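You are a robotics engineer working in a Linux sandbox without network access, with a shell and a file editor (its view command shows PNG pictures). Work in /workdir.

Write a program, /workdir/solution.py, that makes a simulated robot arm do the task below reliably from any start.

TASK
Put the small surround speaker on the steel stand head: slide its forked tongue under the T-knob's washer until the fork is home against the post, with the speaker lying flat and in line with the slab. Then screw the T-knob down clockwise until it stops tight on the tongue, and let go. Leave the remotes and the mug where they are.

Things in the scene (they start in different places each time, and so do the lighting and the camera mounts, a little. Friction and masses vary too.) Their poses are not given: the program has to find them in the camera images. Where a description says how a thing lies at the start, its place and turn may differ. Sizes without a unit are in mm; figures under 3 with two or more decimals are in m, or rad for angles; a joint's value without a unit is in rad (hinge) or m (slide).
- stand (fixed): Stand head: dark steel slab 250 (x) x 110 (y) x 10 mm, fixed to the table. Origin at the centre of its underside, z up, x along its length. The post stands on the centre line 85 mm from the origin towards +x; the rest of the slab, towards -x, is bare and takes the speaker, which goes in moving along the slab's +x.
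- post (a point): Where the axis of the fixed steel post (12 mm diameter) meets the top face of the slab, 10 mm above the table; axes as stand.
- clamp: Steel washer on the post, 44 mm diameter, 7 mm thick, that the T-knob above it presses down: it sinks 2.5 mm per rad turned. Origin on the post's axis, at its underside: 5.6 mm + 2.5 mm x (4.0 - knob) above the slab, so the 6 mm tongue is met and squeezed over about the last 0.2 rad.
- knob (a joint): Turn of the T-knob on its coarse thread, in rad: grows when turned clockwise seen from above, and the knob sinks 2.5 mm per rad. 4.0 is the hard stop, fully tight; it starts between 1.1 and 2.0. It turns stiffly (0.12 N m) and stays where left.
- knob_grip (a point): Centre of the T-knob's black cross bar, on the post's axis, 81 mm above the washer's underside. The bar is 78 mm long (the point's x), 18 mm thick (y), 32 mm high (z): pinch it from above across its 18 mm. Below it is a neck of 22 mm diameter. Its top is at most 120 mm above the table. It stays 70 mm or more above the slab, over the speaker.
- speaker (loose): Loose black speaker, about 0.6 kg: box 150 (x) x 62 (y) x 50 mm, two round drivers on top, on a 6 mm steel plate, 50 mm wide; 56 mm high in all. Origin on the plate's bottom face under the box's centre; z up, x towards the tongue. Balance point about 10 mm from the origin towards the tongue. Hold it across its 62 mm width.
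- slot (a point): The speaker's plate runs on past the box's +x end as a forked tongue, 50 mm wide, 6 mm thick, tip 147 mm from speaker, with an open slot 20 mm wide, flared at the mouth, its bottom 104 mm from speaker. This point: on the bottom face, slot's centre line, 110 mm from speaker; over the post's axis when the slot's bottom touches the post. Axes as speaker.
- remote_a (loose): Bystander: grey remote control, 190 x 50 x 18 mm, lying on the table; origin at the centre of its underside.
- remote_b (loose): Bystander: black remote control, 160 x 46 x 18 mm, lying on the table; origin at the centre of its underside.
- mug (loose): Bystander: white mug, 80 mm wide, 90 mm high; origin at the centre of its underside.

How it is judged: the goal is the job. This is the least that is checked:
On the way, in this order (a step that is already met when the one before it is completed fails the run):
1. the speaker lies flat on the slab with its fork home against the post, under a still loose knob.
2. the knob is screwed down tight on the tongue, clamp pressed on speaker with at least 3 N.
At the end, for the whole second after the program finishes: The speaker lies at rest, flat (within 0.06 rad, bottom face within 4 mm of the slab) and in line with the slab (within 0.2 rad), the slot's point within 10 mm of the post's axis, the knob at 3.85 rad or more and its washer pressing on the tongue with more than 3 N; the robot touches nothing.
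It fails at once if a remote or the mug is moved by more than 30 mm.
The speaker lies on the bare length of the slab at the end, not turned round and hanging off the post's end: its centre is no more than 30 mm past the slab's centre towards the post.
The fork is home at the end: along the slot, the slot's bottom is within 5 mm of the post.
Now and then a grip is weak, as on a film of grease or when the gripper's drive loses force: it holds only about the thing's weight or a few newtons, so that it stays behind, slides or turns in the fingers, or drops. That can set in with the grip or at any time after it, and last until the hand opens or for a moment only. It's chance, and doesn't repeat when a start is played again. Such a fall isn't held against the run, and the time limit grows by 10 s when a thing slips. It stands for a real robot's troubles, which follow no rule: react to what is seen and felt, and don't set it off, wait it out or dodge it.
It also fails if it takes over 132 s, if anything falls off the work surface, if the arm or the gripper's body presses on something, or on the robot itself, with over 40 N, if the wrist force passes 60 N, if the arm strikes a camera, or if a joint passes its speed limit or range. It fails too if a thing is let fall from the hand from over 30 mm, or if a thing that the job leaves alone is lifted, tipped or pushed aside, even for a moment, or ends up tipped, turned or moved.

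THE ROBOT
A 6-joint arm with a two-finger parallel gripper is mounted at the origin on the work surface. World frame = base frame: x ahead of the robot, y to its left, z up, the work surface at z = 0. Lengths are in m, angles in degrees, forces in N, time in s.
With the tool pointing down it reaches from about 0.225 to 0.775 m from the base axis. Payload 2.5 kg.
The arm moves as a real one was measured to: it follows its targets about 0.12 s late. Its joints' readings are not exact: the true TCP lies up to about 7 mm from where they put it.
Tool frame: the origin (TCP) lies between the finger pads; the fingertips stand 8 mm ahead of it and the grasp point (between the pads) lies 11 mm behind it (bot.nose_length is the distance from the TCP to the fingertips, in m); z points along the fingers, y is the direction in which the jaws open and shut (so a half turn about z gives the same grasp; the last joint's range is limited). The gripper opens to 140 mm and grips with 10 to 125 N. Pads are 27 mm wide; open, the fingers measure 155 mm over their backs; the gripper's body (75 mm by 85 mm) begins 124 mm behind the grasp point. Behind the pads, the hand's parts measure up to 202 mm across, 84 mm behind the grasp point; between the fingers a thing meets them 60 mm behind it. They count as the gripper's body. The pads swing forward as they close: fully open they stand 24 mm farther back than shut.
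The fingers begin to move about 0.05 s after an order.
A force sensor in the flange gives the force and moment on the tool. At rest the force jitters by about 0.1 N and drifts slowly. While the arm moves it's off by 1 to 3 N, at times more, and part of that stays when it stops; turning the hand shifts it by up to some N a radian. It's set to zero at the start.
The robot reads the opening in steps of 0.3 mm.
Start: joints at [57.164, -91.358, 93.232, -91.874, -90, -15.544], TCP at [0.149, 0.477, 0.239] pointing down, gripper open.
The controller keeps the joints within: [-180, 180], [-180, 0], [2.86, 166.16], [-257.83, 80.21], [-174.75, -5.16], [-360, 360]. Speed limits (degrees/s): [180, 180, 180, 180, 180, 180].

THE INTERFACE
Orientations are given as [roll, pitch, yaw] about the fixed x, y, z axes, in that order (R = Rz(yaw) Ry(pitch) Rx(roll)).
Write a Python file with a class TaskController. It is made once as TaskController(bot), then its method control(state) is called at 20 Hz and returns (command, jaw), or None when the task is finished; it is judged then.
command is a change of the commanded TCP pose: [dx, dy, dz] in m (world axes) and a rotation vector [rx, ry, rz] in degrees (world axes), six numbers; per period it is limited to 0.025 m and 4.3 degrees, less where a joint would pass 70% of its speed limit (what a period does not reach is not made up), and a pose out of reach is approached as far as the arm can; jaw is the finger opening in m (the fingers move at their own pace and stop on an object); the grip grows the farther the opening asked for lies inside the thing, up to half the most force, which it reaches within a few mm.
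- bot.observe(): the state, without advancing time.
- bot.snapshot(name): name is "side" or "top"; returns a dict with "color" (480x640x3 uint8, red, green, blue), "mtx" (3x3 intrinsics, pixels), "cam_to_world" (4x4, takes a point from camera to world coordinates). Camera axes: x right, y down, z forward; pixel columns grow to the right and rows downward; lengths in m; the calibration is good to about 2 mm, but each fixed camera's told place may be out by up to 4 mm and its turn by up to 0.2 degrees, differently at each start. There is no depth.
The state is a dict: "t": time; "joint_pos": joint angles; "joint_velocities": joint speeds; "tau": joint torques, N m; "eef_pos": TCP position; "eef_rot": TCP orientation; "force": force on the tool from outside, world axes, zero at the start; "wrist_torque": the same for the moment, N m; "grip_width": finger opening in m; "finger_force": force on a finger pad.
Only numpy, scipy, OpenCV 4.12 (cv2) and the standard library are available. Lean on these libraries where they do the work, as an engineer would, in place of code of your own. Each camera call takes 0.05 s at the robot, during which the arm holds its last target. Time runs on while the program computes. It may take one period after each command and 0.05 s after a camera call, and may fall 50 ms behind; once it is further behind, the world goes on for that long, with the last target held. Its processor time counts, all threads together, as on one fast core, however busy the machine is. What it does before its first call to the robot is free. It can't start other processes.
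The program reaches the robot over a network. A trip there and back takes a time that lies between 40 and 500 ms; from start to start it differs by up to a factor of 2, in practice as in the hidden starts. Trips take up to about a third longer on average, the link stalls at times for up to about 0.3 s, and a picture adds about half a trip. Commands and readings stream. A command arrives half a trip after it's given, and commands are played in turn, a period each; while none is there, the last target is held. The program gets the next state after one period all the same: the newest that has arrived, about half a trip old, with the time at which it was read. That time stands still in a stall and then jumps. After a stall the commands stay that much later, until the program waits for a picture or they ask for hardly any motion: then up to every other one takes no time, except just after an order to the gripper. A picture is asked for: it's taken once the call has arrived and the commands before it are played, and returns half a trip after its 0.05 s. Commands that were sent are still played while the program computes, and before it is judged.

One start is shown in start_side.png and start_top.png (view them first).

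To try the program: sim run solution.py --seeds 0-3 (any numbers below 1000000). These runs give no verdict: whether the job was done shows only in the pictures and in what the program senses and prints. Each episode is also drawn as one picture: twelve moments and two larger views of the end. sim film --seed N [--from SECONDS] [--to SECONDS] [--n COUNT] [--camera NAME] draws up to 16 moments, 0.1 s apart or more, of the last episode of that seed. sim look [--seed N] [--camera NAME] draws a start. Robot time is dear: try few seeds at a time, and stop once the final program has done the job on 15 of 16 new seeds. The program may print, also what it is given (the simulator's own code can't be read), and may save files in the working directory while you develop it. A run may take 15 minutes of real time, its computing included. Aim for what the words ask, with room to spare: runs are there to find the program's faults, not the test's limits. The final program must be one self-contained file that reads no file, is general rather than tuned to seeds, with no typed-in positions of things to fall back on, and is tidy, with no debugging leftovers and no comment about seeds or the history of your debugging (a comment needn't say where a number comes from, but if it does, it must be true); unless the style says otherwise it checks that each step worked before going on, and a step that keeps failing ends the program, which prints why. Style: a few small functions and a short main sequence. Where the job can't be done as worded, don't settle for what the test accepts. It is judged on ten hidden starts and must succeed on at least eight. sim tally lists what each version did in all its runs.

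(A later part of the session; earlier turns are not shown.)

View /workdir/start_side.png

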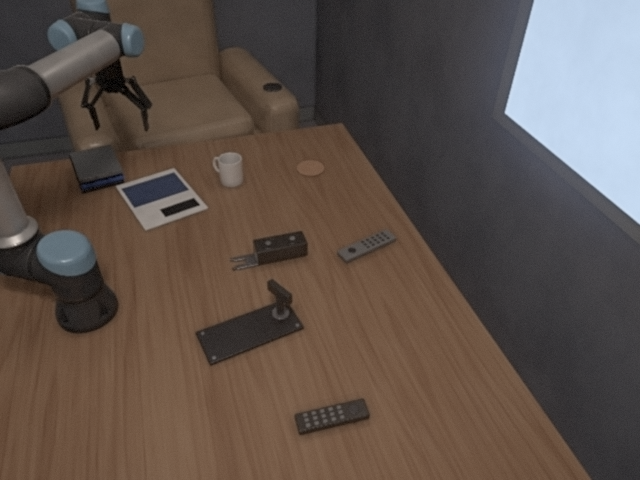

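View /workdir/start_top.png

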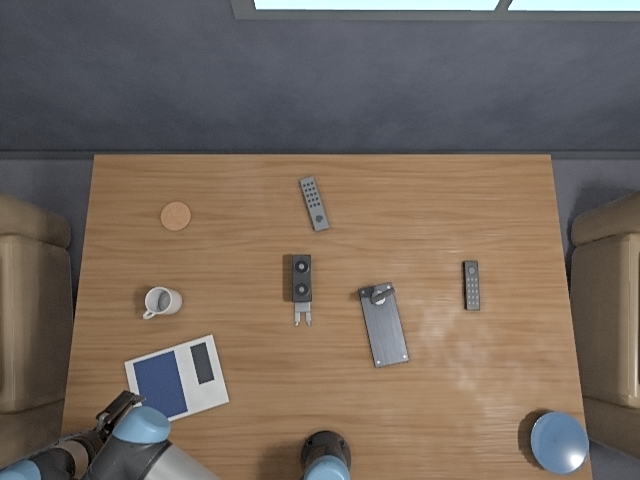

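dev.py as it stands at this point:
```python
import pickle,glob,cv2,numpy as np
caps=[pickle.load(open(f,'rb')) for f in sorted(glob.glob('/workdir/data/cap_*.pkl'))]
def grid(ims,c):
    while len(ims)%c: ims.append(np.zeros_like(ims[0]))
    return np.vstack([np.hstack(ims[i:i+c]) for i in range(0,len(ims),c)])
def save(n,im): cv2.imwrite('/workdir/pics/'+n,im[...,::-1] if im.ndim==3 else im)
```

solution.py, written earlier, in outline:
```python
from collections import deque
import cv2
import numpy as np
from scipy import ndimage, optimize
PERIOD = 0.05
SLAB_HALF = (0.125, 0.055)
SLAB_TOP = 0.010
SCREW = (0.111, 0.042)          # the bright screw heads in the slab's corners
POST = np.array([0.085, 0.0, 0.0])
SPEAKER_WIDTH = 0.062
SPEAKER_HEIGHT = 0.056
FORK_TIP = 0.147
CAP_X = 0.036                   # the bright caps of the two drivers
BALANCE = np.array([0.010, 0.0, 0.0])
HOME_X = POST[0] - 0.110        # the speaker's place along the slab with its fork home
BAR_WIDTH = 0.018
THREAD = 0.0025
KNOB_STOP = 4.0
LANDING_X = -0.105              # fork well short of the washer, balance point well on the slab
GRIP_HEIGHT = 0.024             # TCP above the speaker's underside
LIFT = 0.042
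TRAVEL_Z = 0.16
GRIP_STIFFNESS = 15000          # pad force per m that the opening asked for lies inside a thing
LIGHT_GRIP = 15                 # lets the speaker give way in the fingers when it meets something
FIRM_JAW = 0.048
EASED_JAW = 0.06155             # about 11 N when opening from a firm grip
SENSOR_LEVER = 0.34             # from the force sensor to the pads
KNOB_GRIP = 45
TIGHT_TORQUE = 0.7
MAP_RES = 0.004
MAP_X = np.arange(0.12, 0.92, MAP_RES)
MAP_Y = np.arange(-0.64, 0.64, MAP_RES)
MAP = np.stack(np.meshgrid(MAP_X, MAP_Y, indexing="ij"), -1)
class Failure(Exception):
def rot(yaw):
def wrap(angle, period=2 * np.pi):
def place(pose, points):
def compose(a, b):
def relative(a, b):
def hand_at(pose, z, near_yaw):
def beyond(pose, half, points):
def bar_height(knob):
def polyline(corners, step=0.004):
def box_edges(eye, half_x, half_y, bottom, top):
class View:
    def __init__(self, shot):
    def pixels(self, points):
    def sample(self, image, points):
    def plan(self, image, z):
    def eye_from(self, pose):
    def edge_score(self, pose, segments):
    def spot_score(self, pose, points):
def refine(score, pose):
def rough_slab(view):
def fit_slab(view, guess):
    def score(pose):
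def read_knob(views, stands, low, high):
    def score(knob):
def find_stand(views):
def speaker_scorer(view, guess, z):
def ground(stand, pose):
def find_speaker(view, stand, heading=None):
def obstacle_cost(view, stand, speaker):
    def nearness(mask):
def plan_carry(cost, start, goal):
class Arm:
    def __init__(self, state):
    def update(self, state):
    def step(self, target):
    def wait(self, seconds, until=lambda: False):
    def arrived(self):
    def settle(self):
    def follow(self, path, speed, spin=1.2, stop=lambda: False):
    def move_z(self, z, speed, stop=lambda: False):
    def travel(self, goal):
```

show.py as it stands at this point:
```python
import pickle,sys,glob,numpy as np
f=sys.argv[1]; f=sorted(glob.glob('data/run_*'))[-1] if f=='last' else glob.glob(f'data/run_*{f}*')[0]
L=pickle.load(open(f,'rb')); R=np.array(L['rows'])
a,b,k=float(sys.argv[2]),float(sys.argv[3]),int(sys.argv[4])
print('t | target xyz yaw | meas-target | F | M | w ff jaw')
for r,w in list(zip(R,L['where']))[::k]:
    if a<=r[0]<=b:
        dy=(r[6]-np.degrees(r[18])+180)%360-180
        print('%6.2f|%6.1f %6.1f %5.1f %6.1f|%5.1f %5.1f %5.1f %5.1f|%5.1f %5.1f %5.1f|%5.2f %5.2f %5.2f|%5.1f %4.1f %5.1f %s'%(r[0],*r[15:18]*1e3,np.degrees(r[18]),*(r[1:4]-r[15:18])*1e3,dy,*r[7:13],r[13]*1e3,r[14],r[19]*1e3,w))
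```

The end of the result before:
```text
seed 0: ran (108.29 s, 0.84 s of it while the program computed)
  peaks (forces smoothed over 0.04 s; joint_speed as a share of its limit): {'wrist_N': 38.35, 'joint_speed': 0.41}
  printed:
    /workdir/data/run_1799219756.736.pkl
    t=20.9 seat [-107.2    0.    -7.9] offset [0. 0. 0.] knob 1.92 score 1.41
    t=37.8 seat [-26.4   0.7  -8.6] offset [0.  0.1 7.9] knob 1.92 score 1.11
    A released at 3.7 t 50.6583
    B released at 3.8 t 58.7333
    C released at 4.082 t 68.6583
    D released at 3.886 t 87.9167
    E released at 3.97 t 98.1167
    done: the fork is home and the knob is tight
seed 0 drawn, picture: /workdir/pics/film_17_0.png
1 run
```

```bash
cd /workdir; cat > t5.py <<'E'
import sys
from dev import *
from solution import *
L=pickle.load(open(sorted(glob.glob('data/run_*'))[-1],'rb'))
sh=L['shots']; views=[View(sh[0][2]),View(sh[1][2])]
stands,k=find_stand(views)
S=[(t,s) for n,t,s in sh[2:] if n=='side']
c=views[1].pixels(place(stands[1],(.085,0,.098))).astype(int)
cr=lambda s:s['color'][c[1]-22:c[1]+18,c[0]-20:c[0]+20].astype('f4')
I=[cv2.GaussianBlur(cr(s).mean(2),(0,0),1.3) for t,s in S]
A=(I[0]+I[1])/2;B=(I[2]+I[3])/2;d=B-A
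w=np.abs(d)>.25*np.abs(d).max()
for (t,s),i in zip(S,I):
    v=View(s)
    def sc(p): 
        z=bar_height(3.87); return v.edge_score(p,box_edges(v.eye_from(p),.039,.009,z-.016,z+.016))
    p=refine(sc,compose(stands[1],POST-(0,0,3.85)))[0]
    print(round(t,1),'lin %.3f'%(3.7+.1*((i-A)*d)[w].sum()/(d*d)[w].sum()),'fit %.3f'%(stands[1][2]-p[2]),'grid %.2f'%read_knob([v],stands[1:],3.5,4.2)[0])
save('k.png',grid([cv2.resize(cr(s).astype('u1'),None,fx=7,fy=7,interpolation=cv2.INTER_CUBIC) for t,s in S],5))
E
python3 t5.py; python3 show.py last 63.5 69.5 3 | cut -c1-120;python3 show.py last 79 89 4 | cut -c1-120;python3 show.py last 11 17 4 | cut -c1-120; python3 show.py last 29 34 4 | cut -c1-120
```

View /workdir/pics/k.png

```text
52.5 lin 3.700 fit 3.781 grid 3.83
53.1 lin 3.700 fit 3.781 grid 3.83
60.4 lin 3.800 fit 3.895 grid 3.92
61.0 lin 3.800 fit 3.889 grid 3.92
70.6 lin 3.828 fit 3.953 grid 3.98
71.2 lin 3.828 fit 3.964 grid 3.98
73.0 lin 3.825 fit 3.958 grid 3.95
74.7 lin 3.825 fit 3.959 grid 4.01
76.5 lin 3.825 fit 3.956 grid 3.95
89.7 lin 3.828 fit 3.985 grid 3.98
90.3 lin 3.828 fit 3.965 grid 3.98
92.0 lin 3.825 fit 3.962 grid 4.01
100.0 lin 3.828 fit 3.960 grid 4.01
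100.6 lin 3.829 fit 3.951 grid 4.01
102.3 lin 3.824 fit 3.959 grid 3.95
t | target xyz yaw | meas-target | F | M | w ff jaw
 63.55| 574.4 -258.2 114.8  -53.5|  0.2   0.0  53.9  -0.6|  3.4 -14.8  -0.2|-0.48 -0.14 -0.14| 50.0  0.0  50.0 clamp_spe
 63.77| 574.4 -258.2 100.8  -53.5|  0.0  -0.0  56.1  -0.0|  4.3 -15.0   0.1|-0.48 -0.13 -0.15| 50.0  0.0  50.0 clamp_spe
 63.90| 574.4 -258.2  97.4  -53.5|  0.2  -0.1  49.6  -0.0|  4.7 -14.0   0.1|-0.48 -0.17 -0.15| 50.0  0.0  50.0 clamp_spe
 64.08| 574.4 -258.2  97.4  -53.5|  0.1  -0.1  25.9  -0.0|  3.9 -14.3   0.7|-0.49 -0.15 -0.15| 50.0  0.0  50.0 clamp_spe
 64.20| 574.4 -258.2  97.4  -53.5| -0.0   0.1  11.8  -0.0|  4.1 -14.6  -0.1|-0.47 -0.15 -0.14| 50.0  0.0  50.0 clamp_spe
 64.38| 574.4 -258.2  97.4  -53.5| -0.1   0.1   1.0  -0.0|  3.6 -14.9   1.0|-0.48 -0.16 -0.16| 50.0  0.0  50.0 clamp_spe
 64.52| 574.4 -258.2  97.4  -53.5| -0.0   0.0   0.1  -0.0|  4.3 -14.4   1.1|-0.48 -0.15 -0.15| 50.0  0.0  50.0 clamp_spe
 64.69| 574.4 -258.2  97.4  -53.5| -0.0   0.0   0.0  -0.0|  4.4 -14.6   1.0|-0.49 -0.15 -0.15| 50.0  0.0  14.0 clamp_spe
 64.79| 574.4 -258.2  97.4  -53.5| -0.0  -0.0   0.0  -0.0|  4.2 -14.9   1.3|-0.48 -0.14 -0.15| 50.0  0.0  14.0 clamp_spe
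 64.99| 574.4 -258.2  97.4  -53.5|  0.0   0.1   0.0   0.0|  3.7 -14.7   0.9|-0.48 -0.16 -0.15| 47.7  0.0  14.0 clamp_spe
 65.12| 574.4 -258.2  97.4  -53.5|  0.1   0.0   0.0  -0.0|  5.5 -14.1  10.3|-0.05 -0.45 -0.07| 16.3 31.4  14.0 clamp_spe
 65.28| 574.4 -258.2  97.4  -53.5|  0.1   0.0   0.2   0.0|  3.9 -14.0   3.1|-0.21 -0.05 -0.07| 15.8 46.8  14.0 clamp_spe
 65.42| 574.4 -258.2  97.3  -54.6|  0.1   0.0   0.3   1.0|  3.5 -13.8   3.3|-0.21 -0.06 -0.07| 15.8 46.8  14.0 clamp_spe
 65.57| 574.4 -258.2  97.3  -55.6|  0.1   0.0   0.3   2.1|  3.6 -13.8   3.6|-0.21 -0.06 -0.07| 15.8 46.8  14.0 clamp_spe
 65.57| 574.4 -258.2  97.2  -56.6|  0.1   0.0   0.4   3.1|  3.6 -13.8   3.6|-0.21 -0.06 -0.07| 15.8 46.8  14.0 clamp_spe
 65.85| 574.4 -258.2  97.2  -57.7|  0.1   0.0   0.4   3.6|  3.6 -14.1   3.4|-0.24 -0.03 -0.04| 15.8 46.8  14.0 clamp_spe
 65.96| 574.4 -258.2  97.2  -58.7|  0.1   0.0   0.4   4.5|  3.7 -14.4   3.2|-0.24 -0.04 -0.03| 15.8 46.8  14.0 clamp_spe
 66.16| 574.4 -258.2  97.1  -59.7|  0.1   0.0   0.5   4.4|  4.2 -14.6   2.8|-0.26 -0.01 -0.04| 15.8 46.7  14.0 clamp_spe
 66.30| 574.4 -258.2  97.1  -60.8|  0.1   0.0   0.4   4.5|  3.7 -14.3   3.0|-0.27  0.01 -0.04| 15.8 46.7  14.0 clamp_spe
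 66.43| 574.4 -258.2  97.0  -61.8|  0.1   0.0   0.4   4.6|  3.6 -14.5   3.4|-0.26  0.02  0.05| 15.8 46.7  14.0 clamp_spe
 66.62| 574.4 -258.2  97.0  -62.8|  0.1   0.0   0.5   4.3|  3.5 -14.7   2.9|-0.30  0.07  0.24| 15.8 46.8  14.0 clamp_spe
 66.78| 574.4 -258.2  96.9  -63.9|  0.1   0.0   0.4   4.3|  3.6 -14.5   2.9|-0.32  0.10  0.40| 15.8 46.9  14.0 clamp_spe
 66.90| 574.4 -258.2  96.9  -64.9|  0.1   0.0   0.5   4.5|  3.3 -14.9   3.3|-0.35  0.13  0.51| 15.8 47.0  14.0 clamp_spe
 67.08| 574.4 -258.2  96.9  -65.9|  0.2   0.0   0.5   4.4|  3.5 -15.3   3.3|-0.37  0.15  0.68| 15.8 47.3  14.0 clamp_spe
 67.24| 574.4 -258.2  96.8  -66.9|  0.2   0.0   0.5   4.3|  3.2 -15.3   5.0|-0.39  0.18  0.84| 15.8 47.9  14.0 clamp_spe
 67.33| 574.4 -258.2  96.8  -68.0|  0.2   0.0   0.5   4.7|  2.3 -14.9   4.8|-0.39  0.23  0.91| 15.8 48.4  14.0 clamp_spe
 67.54| 574.4 -258.2  96.8  -69.0|  0.2   0.0   0.6   4.3|  1.6 -15.4   4.4|-0.42  0.27  1.10| 15.8 50.0  14.0 clamp_spe
 67.67| 574.4 -258.2  96.7  -69.7|  0.2   0.0   0.6   4.1|  2.6 -15.9   4.7|-0.44  0.29  1.20| 15.8 51.1  14.0 clamp_spe
 67.83| 574.4 -258.2  96.7  -69.7|  0.2  -0.0   0.6   3.0|  3.0 -15.8   5.4|-0.43  0.30  1.34| 15.8 52.7  14.0 clamp_spe
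 67.98| 574.4 -258.2  96.7  -69.7|  0.2  -0.0   0.5   1.9|  1.6 -16.1   5.8|-0.45  0.35  1.47| 15.8 54.5  14.0 clamp_spe
 68.12| 574.4 -258.2  96.7  -69.7|  0.2   0.0   0.5   1.0|  0.8 -16.0   5.8|-0.43  0.41  1.65| 15.8 57.1  14.0 clamp_spe
 68.29| 574.4 -258.2  96.7  -69.7|  0.2  -0.0   0.5   0.2|  1.3 -16.3   5.8|-0.43  0.43  1.45| 15.8 54.3  50.0 clamp_spe
 68.35| 574.4 -258.2  96.7  -69.7|  0.2  -0.0   0.5   0.1|  1.6 -15.8   5.5|-0.43  0.43  1.47| 15.8 54.6  50.0 clamp_spe
 68.58| 574.4 -258.2  96.7  -69.7|  0.1   0.2   0.2   0.0|  2.3 -17.2  -0.3|-0.60 -0.02 -0.16| 23.7  0.1  50.0 clamp_spe
 68.71| 574.4 -258.2 101.0  -69.7| -0.0   0.0  -4.3   0.0|  2.2 -16.4   0.3|-0.55 -0.07 -0.16| 49.7  0.0  50.0 clamp_spe
 68.84| 574.4 -258.2 118.2  -69.7|  0.0   0.1 -21.5   0.0|  2.0 -16.3   0.4|-0.54 -0.07 -0.16| 50.0  0.0  50.0 clamp_spe
 69.03| 574.4 -258.2 148.4  -69.7| -0.0   0.0 -51.6  -0.0|  2.4 -16.8   0.6|-0.55 -0.07 -0.16| 50.0  0.0  50.0 clamp_spe
 69.16| 574.4 -258.2 178.5  -69.7| -0.1   0.1 -79.5   0.0|  2.4 -16.4  -0.8|-0.53 -0.07 -0.16| 50.0  0.0  50.0 clamp_spe
 69.34| 574.4 -258.2 195.7  -69.7| -0.1   0.1 -79.4  -0.0|  1.3 -15.6  -1.1|-0.51 -0.06 -0.15| 50.0  0.0  50.0 clamp_spe
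 69.47| 574.5 -258.2 200.0  -69.2| -0.0   0.0 -60.9  -0.5|  2.7 -15.1  -1.4|-0.55 -0.05 -0.16| 50.0  0.0  50.0 clamp_spe
t | target xyz yaw | meas-target | F | M | w ff jaw
 79.15| 574.4 -258.2 103.8  -58.1| -0.1   0.1  56.9   0.1|  3.6 -14.8  -0.3|-0.50 -0.13 -0.15| 50.0  0.0  50.0 clamp_spe
 79.32| 574.4 -258.2  96.7  -58.1| -0.1   0.0  60.0   0.0|  3.3 -15.4   0.1|-0.51 -0.12 -0.16| 50.0  0.0  50.0 clamp_spe
 79.46| 574.4 -258.2  96.7  -58.1|  0.2  -0.1  54.7   0.0|  3.9 -14.8   1.0|-0.50 -0.14 -0.15| 50.0  0.0  50.0 clamp_spe
 79.75| 574.4 -258.2  96.7  -58.1|  0.0   0.0  18.4  -0.0|  3.8 -15.3  -0.1|-0.51 -0.14 -0.16| 50.0  0.0  50.0 clamp_spe
 79.96| 574.4 -258.2  96.7  -58.1| -0.1   0.1   1.9  -0.0|  3.7 -14.4  -1.4|-0.50 -0.12 -0.15| 50.0  0.0  50.0 clamp_spe
 80.14| 574.4 -258.2  96.7  -58.1| -0.0   0.0   0.1  -0.0|  3.9 -14.9  -0.1|-0.50 -0.13 -0.16| 50.0  0.0  14.0 clamp_spe
 80.37| 574.4 -258.2  96.7  -58.1|  0.0   0.0   0.0  -0.0|  3.7 -15.5  -0.2|-0.50 -0.13 -0.15| 50.0  0.0  14.0 clamp_spe
 80.58| 574.4 -258.2  96.7  -58.1|  0.0   0.0  -0.0  -0.0|  3.9 -15.2  -0.3|-0.50 -0.13 -0.15| 44.1  0.0  14.0 clamp_spe
 80.72| 574.4 -258.2  96.7  -58.1|  0.1   0.0   0.3   0.0|  3.1 -14.2   3.4|-0.17  0.04  0.14| 15.8 46.8  14.0 clamp_spe
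 80.95| 574.4 -258.2  96.7  -58.8|  0.1   0.1   0.3   0.7|  4.0 -14.4   2.6|-0.23 -0.05  0.12| 15.8 47.1  14.0 clamp_spe
 81.16| 574.4 -258.2  96.6  -60.2|  0.1   0.1   0.3   2.1|  3.7 -14.4   2.5|-0.24 -0.05  0.12| 15.8 47.1  14.0 clamp_spe
 81.35| 574.4 -258.2  96.6  -61.6|  0.2   0.1   0.4   3.4|  3.4 -14.2   2.5|-0.24 -0.04  0.19| 15.8 47.1  14.0 clamp_spe
 81.51| 574.4 -258.2  96.5  -62.9|  0.1   0.1   0.4   4.1|  3.5 -14.1   3.2|-0.26  0.00  0.28| 15.8 47.1  14.0 clamp_spe
 81.67| 574.4 -258.2  96.5  -64.3|  0.2   0.0   0.5   4.3|  2.3 -14.0   4.1|-0.29  0.04  0.45| 15.8 47.3  14.0 clamp_spe
 81.96| 574.4 -258.2  96.4  -65.7|  0.1   0.0   0.4   3.8|  2.7 -14.9   4.4|-0.37  0.10  0.71| 15.8 48.2  14.0 clamp_spe
 82.17| 574.4 -258.2  96.4  -67.1|  0.2   0.0   0.5   3.7|  2.4 -15.6   4.3|-0.40  0.15  0.89| 15.8 49.5  14.0 clamp_spe
 82.33| 574.4 -258.2  96.3  -68.4|  0.2   0.0   0.5   4.0|  2.7 -15.0   4.6|-0.40  0.18  1.03| 15.8 50.8  14.0 clamp_spe
 82.56| 574.4 -258.2  96.3  -69.5|  0.2  -0.0   0.5   3.5|  2.4 -16.1   5.4|-0.44  0.21  1.22| 15.8 53.0  14.0 clamp_spe
 82.74| 574.4 -258.2  96.3  -69.5|  0.2  -0.0   0.5   2.2|  1.6 -16.3   5.0|-0.45  0.27  1.37| 15.8 55.1  14.0 clamp_spe
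 82.96| 574.4 -258.2  96.3  -69.5|  0.2  -0.0   0.5   0.7|  1.8 -15.7   5.3|-0.44  0.31  1.59| 15.8 58.2  14.0 clamp_spe
 83.17| 574.4 -258.2  96.3  -69.0|  0.3   0.0   0.5  -0.3|  2.0 -16.0   5.5|-0.46  0.34  1.76| 15.8 61.0  14.0 clamp_spe
 83.28| 574.4 -258.2  96.4  -68.5|  0.2   0.0   0.4  -0.9|  1.6 -15.8   5.5|-0.46  0.33  1.73| 15.8 60.8  14.0 clamp_spe
 83.56| 574.4 -258.2  96.4  -67.9|  0.2   0.0   0.4  -1.3|  2.1 -15.5   5.5|-0.46  0.29  1.62| 15.8 59.0  14.0 clamp_spe
 83.76| 574.4 -258.2  96.4  -67.3|  0.2   0.0   0.3  -1.3|  2.2 -15.4   4.6|-0.47  0.23  1.39| 15.8 55.6  14.0 clamp_spe
 83.91| 574.4 -258.2  96.5  -66.7|  0.2   0.0   0.3  -1.5|  2.1 -15.6   4.6|-0.47  0.17  1.20| 15.8 53.1  14.0 clamp_spe
 84.17| 574.4 -258.2  96.5  -66.2|  0.2  -0.0   0.3  -1.3|  2.4 -15.1   3.3|-0.46  0.09  0.90| 15.8 49.8  14.0 clamp_spe
 84.37| 574.4 -258.2  96.5  -65.6|  0.2   0.0   0.3  -1.4|  2.8 -15.2   2.9|-0.46  0.03  0.66| 15.8 48.1  14.0 clamp_spe
 84.57| 574.4 -258.2  96.6  -65.0|  0.2  -0.0   0.2  -1.4|  2.7 -15.3   3.1|-0.44 -0.01  0.43| 15.8 47.3  14.0 clamp_spe
 84.76| 574.4 -258.2  96.6  -64.5|  0.2  -0.0   0.2  -1.4|  3.0 -15.7   2.7|-0.45 -0.04  0.36| 15.8 47.2  14.0 clamp_spe
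 84.96| 574.4 -258.2  96.6  -63.9|  0.2   0.0   0.2  -1.4|  3.4 -16.0   2.2|-0.44 -0.07  0.32| 15.8 47.1  14.0 clamp_spe
 85.17| 574.4 -258.2  96.6  -63.3|  0.2   0.0   0.2  -1.4|  3.5 -15.6   2.6|-0.43 -0.11  0.28| 15.8 47.1  14.0 clamp_spe
 85.33| 574.4 -258.2  96.7  -62.7|  0.2   0.0   0.2  -1.5|  3.0 -15.6   2.2|-0.42 -0.12  0.25| 15.8 47.1  14.0 clamp_spe
 85.58| 574.4 -258.2  96.7  -62.2|  0.1   0.0   0.1  -1.4|  3.8 -15.7   1.7|-0.41 -0.14  0.21| 15.8 47.0  14.0 clamp_spe
 85.77| 574.4 -258.2  96.7  -61.6|  0.1   0.0   0.2  -1.4|  3.5 -15.4   1.8|-0.40 -0.15  0.17| 15.8 47.0  14.0 clamp_spe
 85.89| 574.4 -258.2  96.7  -61.0|  0.2   0.1   0.1  -1.6|  3.3 -15.1   1.4|-0.38 -0.16  0.14| 15.8 47.0  14.0 clamp_spe
 86.12| 574.4 -258.2  96.8  -60.4|  0.1   0.0   0.1  -1.5|  3.8 -14.8   1.2|-0.36 -0.19  0.10| 15.8 47.0  14.0 clamp_spe
 86.14| 574.4 -258.2  96.8  -59.9|  0.1   0.1   0.1  -2.1|  3.7 -14.9   1.2|-0.37 -0.19  0.10| 15.8 47.0  14.0 clamp_spe
 86.53| 574.4 -258.2  96.8  -59.3|  0.2   0.1   0.1  -1.7|  4.4 -14.6   1.5|-0.35 -0.22  0.04| 15.8 47.0  14.0 clamp_spe
 86.77| 574.4 -258.2  96.8  -58.7|  0.2   0.1   0.1  -2.0|  3.5 -14.8   1.4|-0.34 -0.22  0.01| 15.8 47.0  14.0 clamp_spe
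 86.96| 574.4 -258.2  96.9  -58.4|  0.1   0.0   0.1  -1.7|  3.2 -14.5   1.5|-0.33 -0.22 -0.02| 15.8 47.0  14.0 clamp_spe
 87.12| 574.4 -258.2  96.9  -58.4|  0.1   0.1   0.1  -1.2|  3.6 -14.7   1.7|-0.31 -0.22 -0.06| 15.8 47.0  14.0 clamp_spe
 87.33| 574.4 -258.2  96.9  -58.4|  0.1   0.1   0.1  -0.6|  3.6 -14.1   1.1|-0.30 -0.23 -0.09| 15.8 47.0  14.0 clamp_spe
 87.57| 574.4 -258.2  96.9  -58.4|  0.1   0.1   0.1  -0.1|  3.7 -14.7   1.1|-0.30 -0.24 -0.14| 15.8 47.0  50.0 clamp_spe
 87.76| 574.4 -258.2  96.9  -58.4|  0.1   0.1   0.1   0.0|  3.7 -14.3   0.8|-0.31 -0.25 -0.14| 15.8 47.0  50.0 clamp_spe
 87.95| 574.4 -258.2 101.2  -58.4|  0.0   0.0  -4.3  -0.0|  3.3 -15.4  -0.4|-0.51 -0.10 -0.16| 49.0  0.0  50.0 clamp_spe
 88.17| 574.4 -258.2 126.9  -58.4|  0.0  -0.0 -30.1  -0.0|  3.2 -15.7  -0.5|-0.51 -0.10 -0.16| 50.0  0.0  50.0 clamp_spe
 88.29| 574.4 -258.2 169.9  -58.4|  0.0   0.0 -73.0  -0.0|  3.0 -15.5  -0.1|-0.51 -0.11 -0.15| 50.0  0.0  50.0 clamp_spe
 88.50| 574.4 -258.2 195.7  -58.4| -0.2   0.1 -93.1  -0.0|  3.0 -14.3  -0.6|-0.49 -0.12 -0.15| 50.0  0.0  50.0 clamp_spe
 88.77| 574.6 -258.2 200.0  -57.9| -0.1   0.0 -57.3  -0.6|  2.0 -16.0   0.1|-0.49 -0.10 -0.15| 50.0  0.0  50.0 clamp_spe
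 88.95| 575.0 -258.2 200.0  -56.7| -0.2  -0.2 -21.6  -1.7|  3.5 -14.7   0.3|-0.48 -0.12 -0.15| 50.0  0.0  50.0 clamp_spe
t | target xyz yaw | meas-target | F | M | w ff jaw
 11.16| 380.9 -161.7  66.0  -16.8|-37.8  80.3  -0.3  -0.0|  5.5  -8.7  -8.0|-0.32 -0.24 -0.10| 60.2 63.5  48.0 seat_spea
 11.38| 395.7 -190.0  66.0  -16.8|-38.5  77.0  -0.3  -0.0|  6.5 -10.4  -6.8|-0.32 -0.25 -0.11| 60.2 63.5  48.0 seat_spea
 11.56| 404.5 -206.5  66.0  -16.8|-34.8  67.0  -0.3  -0.0|  5.9  -9.8  -6.6|-0.31 -0.26 -0.10| 60.2 63.5  48.0 seat_spea
 11.77| 405.1 -207.6  66.0  -16.8|-20.4  38.4  -0.3  -0.0|  6.2 -10.2  -7.0|-0.31 -0.25 -0.11| 60.2 63.5  48.0 seat_spea
 11.98| 405.1 -207.6  66.0  -16.8| -5.9  10.7  -0.4  -0.0|  7.3 -11.0  -6.8|-0.51 -0.35 -0.10| 60.2 63.6  48.0 seat_spea
 12.15| 405.1 -207.6  66.0  -16.8| -1.0   1.5  -0.5  -0.0|  7.6 -10.3  -7.0|-0.46 -0.35 -0.11| 60.2 63.6  48.0 seat_spea
 12.37| 405.1 -207.6  66.0  -16.8| -0.4   0.4  -0.5  -0.0|  6.6  -9.2  -6.9|-0.30 -0.25 -0.10| 60.2 63.6  61.5 seat_spea
 12.57| 405.1 -207.6  65.6  -16.8| -0.3   0.4  -0.0  -0.0|  6.4  -9.2  -6.6|-0.30 -0.26 -0.10| 60.2 63.6  61.5 seat_spea
 12.78| 405.1 -207.6  61.1  -16.8| -0.4   0.4   4.4  -0.0|  6.2  -9.0  -6.6|-0.30 -0.22 -0.10| 61.5 16.0  61.5 seat_spea
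 12.97| 405.1 -207.6  56.2  -16.8| -0.3   0.4   9.3  -0.0|  6.6  -9.4  -6.5|-0.30 -0.27 -0.10| 61.7 11.5  61.5 seat_spea
 13.18| 405.1 -207.6  51.3  -16.8| -0.3   0.4  11.9   0.0|  6.6  -9.3  -6.4|-0.31 -0.26 -0.10| 61.7 11.5  61.5 seat_spea
 13.37| 405.1 -207.6  46.4  -16.8| -0.3   0.3  12.5  -0.0|  6.0  -9.8  -6.5|-0.33 -0.25 -0.10| 61.7 11.5  61.5 seat_spea
 13.48| 405.1 -207.6  41.5  -16.8| -0.3   0.4  14.5   0.0|  5.5  -9.1  -6.6|-0.32 -0.24 -0.10| 61.7 11.5  61.5 seat_spea
 13.78| 405.1 -207.6  38.9  -16.8| -0.4   0.4   9.9  -0.0|  7.0  -9.9  -6.4|-0.33 -0.28 -0.10| 61.7 11.5  61.5 seat_spea
 13.96| 405.1 -207.6  38.2  -16.8| -0.3   0.4   6.1  -0.0|  5.0  -9.6  -5.6|-0.32 -0.24 -0.10| 61.7 11.5  61.5 seat_spea
 14.16| 405.1 -207.6  37.4  -16.8| -0.4   0.4   2.3  -0.0|  6.6  -9.4  -6.7|-0.31 -0.26 -0.10| 61.7 11.5  61.5 seat_spea
 14.38| 405.1 -207.6  36.6  -16.8| -0.4   0.4   1.5  -0.0|  6.3 -10.0  -6.7|-0.33 -0.26 -0.11| 61.7 11.5  61.5 seat_spea
 14.58| 405.1 -207.6  35.9  -16.8| -0.3   0.4   1.5  -0.0|  6.6  -9.8  -7.0|-0.34 -0.25 -0.10| 61.7 11.5  61.5 seat_spea
 14.75| 405.1 -207.6  35.1  -16.8| -0.4   0.4   1.6  -0.0|  6.3 -10.2  -6.8|-0.33 -0.26 -0.11| 61.7 11.5  61.5 seat_spea
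 14.97| 405.1 -207.6  34.3  -16.8| -0.4   0.4   1.6  -0.0|  6.6  -9.9  -6.8|-0.33 -0.27 -0.11| 61.7 11.5  61.5 seat_spea
 15.13| 405.1 -207.6  33.5  -16.8| -0.4   0.4   1.7  -0.0|  6.2  -9.9  -6.2|-0.33 -0.27 -0.11| 61.7 11.5  61.5 seat_spea
 15.38| 405.1 -207.6  33.2  -16.8|  0.1   0.1   1.6   0.0|  3.7  -8.6   8.3| 0.59  0.40 -0.03| 61.7 12.4  61.5 seat_spea
 15.52| 405.1 -207.6  34.9  -16.8|  0.3  -0.2  -0.1   0.0|  2.1  -8.2  15.2| 0.88  0.81 -0.04| 61.7 12.7  95.0 seat_spea
 15.77| 405.1 -207.6  34.9  -16.8|  0.8  -0.6  -0.4   0.0|  2.1  -5.8  26.8| 1.31  1.23 -0.03| 61.7 13.4  95.0 seat_spea
 15.93| 405.1 -207.6  34.9  -16.8|  0.6  -0.5  -0.2   0.0|  8.4 -10.4   1.8|-0.77 -0.69 -0.09| 61.7 11.5  95.0 seat_spea
 16.16| 405.1 -207.6  39.1  -16.8|  0.0   0.0  -4.3  -0.0|  6.8  -9.2  -0.4|-0.31 -0.23 -0.10| 94.9  0.0  95.0 seat_spea
 16.37| 405.1 -207.6  64.7  -16.8|  0.0   0.0 -29.9  -0.0|  6.8  -9.6  -0.1|-0.31 -0.23 -0.10| 95.1  0.0  95.0 seat_spea
 16.53| 405.1 -207.6 108.8  -16.8| -0.0   0.0 -73.9  -0.0|  6.3  -9.5  -0.3|-0.31 -0.23 -0.11| 95.1  0.0  95.0 seat_spea
 16.77| 405.1 -207.6 145.8  -16.8| -0.1   0.2 -97.0  -0.0|  6.5  -9.9  -1.4|-0.34 -0.24 -0.11| 95.1  0.0  95.0 seat_spea
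 16.93| 405.1 -207.6 160.0  -16.8| -0.0   0.0 -84.9  -0.0|  7.5 -10.9  -1.6|-0.34 -0.21 -0.11| 95.1  0.0  95.0 seat_spea
t | target xyz yaw | meas-target | F | M | w ff jaw
 29.07| 459.9 -224.0  34.0  -16.3|-17.0   5.1  -0.0  -0.0|  5.3  -9.7  -0.1|-0.32  0.16 -0.12| 61.5 15.6  61.0 seat_spea
 29.30| 464.7 -225.5  34.0  -16.3|-16.2   4.9  -0.1  -0.0|  5.2  -9.5  -1.2|-0.34  0.13 -0.12| 61.5 15.6  61.0 seat_spea
 29.50| 469.4 -226.9  34.0  -16.3|-16.2   4.9  -0.1  -0.0|  5.1  -8.7  -1.1|-0.35  0.11 -0.12| 61.5 15.6  61.0 seat_spea
 29.62| 474.2 -228.3  34.0  -16.3|-18.0   5.5  -0.1  -0.0|  5.2  -8.8  -2.5|-0.34  0.10 -0.12| 61.5 15.6  61.0 seat_spea
 29.85| 478.5 -229.6  34.0  -16.3|-17.0   5.1  -0.1  -0.0|  6.0  -8.4  -2.1|-0.32  0.07 -0.13| 61.5 15.6  61.0 seat_spea
 30.07| 479.3 -229.9  34.0  -16.3|-12.7   3.9  -0.2  -0.0|  5.9  -9.9  -2.1|-0.36  0.04 -0.13| 61.5 15.6  61.0 seat_spea
 30.15| 480.0 -230.1  34.0  -16.3|-11.5   3.5  -0.2  -0.0|  5.4  -9.4  -1.5|-0.33  0.03 -0.13| 61.5 15.6  61.0 seat_spea
 30.48| 480.8 -230.3  34.0  -16.3| -4.4   1.4  -0.2  -0.0|  6.3  -9.4  -2.5|-0.35 -0.05 -0.13| 61.5 15.6  61.0 seat_spea
 30.69| 481.5 -230.5  34.0  -16.3| -2.7   0.9  -0.2  -0.0|  5.7  -9.6  -2.0|-0.36 -0.00 -0.13| 61.5 15.7  61.0 seat_spea
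 30.86| 482.3 -230.8  34.0  -16.3| -2.8   0.9  -0.2  -0.0|  5.7  -9.3  -1.9|-0.34 -0.02 -0.12| 61.5 15.7  61.0 seat_spea
 31.03| 483.0 -231.0  34.0  -16.3| -2.8   0.9  -0.2  -0.0|  5.4  -9.7  -2.1|-0.35 -0.02 -0.13| 61.5 15.7  61.0 seat_spea
 31.30| 483.8 -231.2  34.0  -16.3| -2.6   0.9  -0.2  -0.0|  5.9  -9.4  -2.1|-0.35 -0.03 -0.13| 61.5 15.6  61.0 seat_spea
 31.48| 484.5 -231.4  34.0  -16.3| -2.8   0.9  -0.2  -0.0|  3.4  -8.2   0.2|-0.02  0.78 -0.12| 61.5 15.9  61.0 seat_spea
 31.65| 485.3 -231.7  34.0  -16.3| -3.3   1.1  -0.3  -0.0| -2.8  -6.2   4.9| 0.67  2.57 -0.08| 61.5 16.3  61.0 seat_spea
 31.80| 483.8 -231.2  34.0  -16.3| -1.7   0.5  -0.3  -0.0| -8.2  -4.3   9.8| 1.36  4.24 -0.07| 61.5 16.6  61.0 seat_spea
 32.08| 482.0 -230.6  34.0  -16.3|  0.4  -0.1  -0.3  -0.0|-17.2  -0.6  17.5| 2.62  7.14  0.03| 61.5 17.3  95.0 seat_spea
 32.29| 482.0 -230.6  34.0  -16.3|  0.7  -0.2  -0.3  -0.0|-22.9   1.2  20.3| 3.30  8.88  0.06| 61.5 17.5  95.0 seat_spea
 32.50| 482.0 -230.6  34.0  -16.3|  0.4  -0.2  -0.3  -0.0| -6.6  -5.1   6.1| 0.99  4.04 -0.02| 61.5 16.4  95.0 seat_spea
 32.60| 482.0 -230.6  34.0  -16.3| -0.0  -0.0  -0.3  -0.0|  4.0 -10.2  -2.5|-0.36  0.79 -0.14| 61.5 15.7  95.0 seat_spea
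 32.89| 482.0 -230.6  42.6  -16.3|  0.0   0.0  -8.6  -0.0|  6.3 -10.1   0.7|-0.32 -0.22 -0.11| 95.1  0.0  95.0 seat_spea
 33.06| 482.0 -230.6  74.1  -16.3| -0.0   0.0 -40.1  -0.0|  6.1 -10.1   0.3|-0.32 -0.22 -0.11| 95.1  0.0  95.0 seat_spea
 33.27| 482.0 -230.6 119.9  -16.3| -0.0   0.0 -85.8  -0.0|  7.1  -9.9  -0.0|-0.32 -0.22 -0.11| 95.1  0.0  95.0 seat_spea
 33.48| 482.0 -230.6 151.4  -16.3| -0.1   0.2 -108.0  -0.0|  6.4  -8.9  -1.2|-0.30 -0.21 -0.10| 95.1  0.0  95.0 seat_spe
 33.69| 482.7 -228.9 160.2  -16.3| -0.7  -1.7 -82.1  -0.0|  7.1  -9.2  -0.5|-0.32 -0.24 -0.10| 95.1  0.0  95.0 seat_spea
 33.90| 492.5 -204.5 162.4  -16.3|-10.1 -26.4 -38.7  -0.0|  7.8 -10.7   1.0|-0.33 -0.23 -0.12| 95.1  0.0  95.0 seat_spea
```

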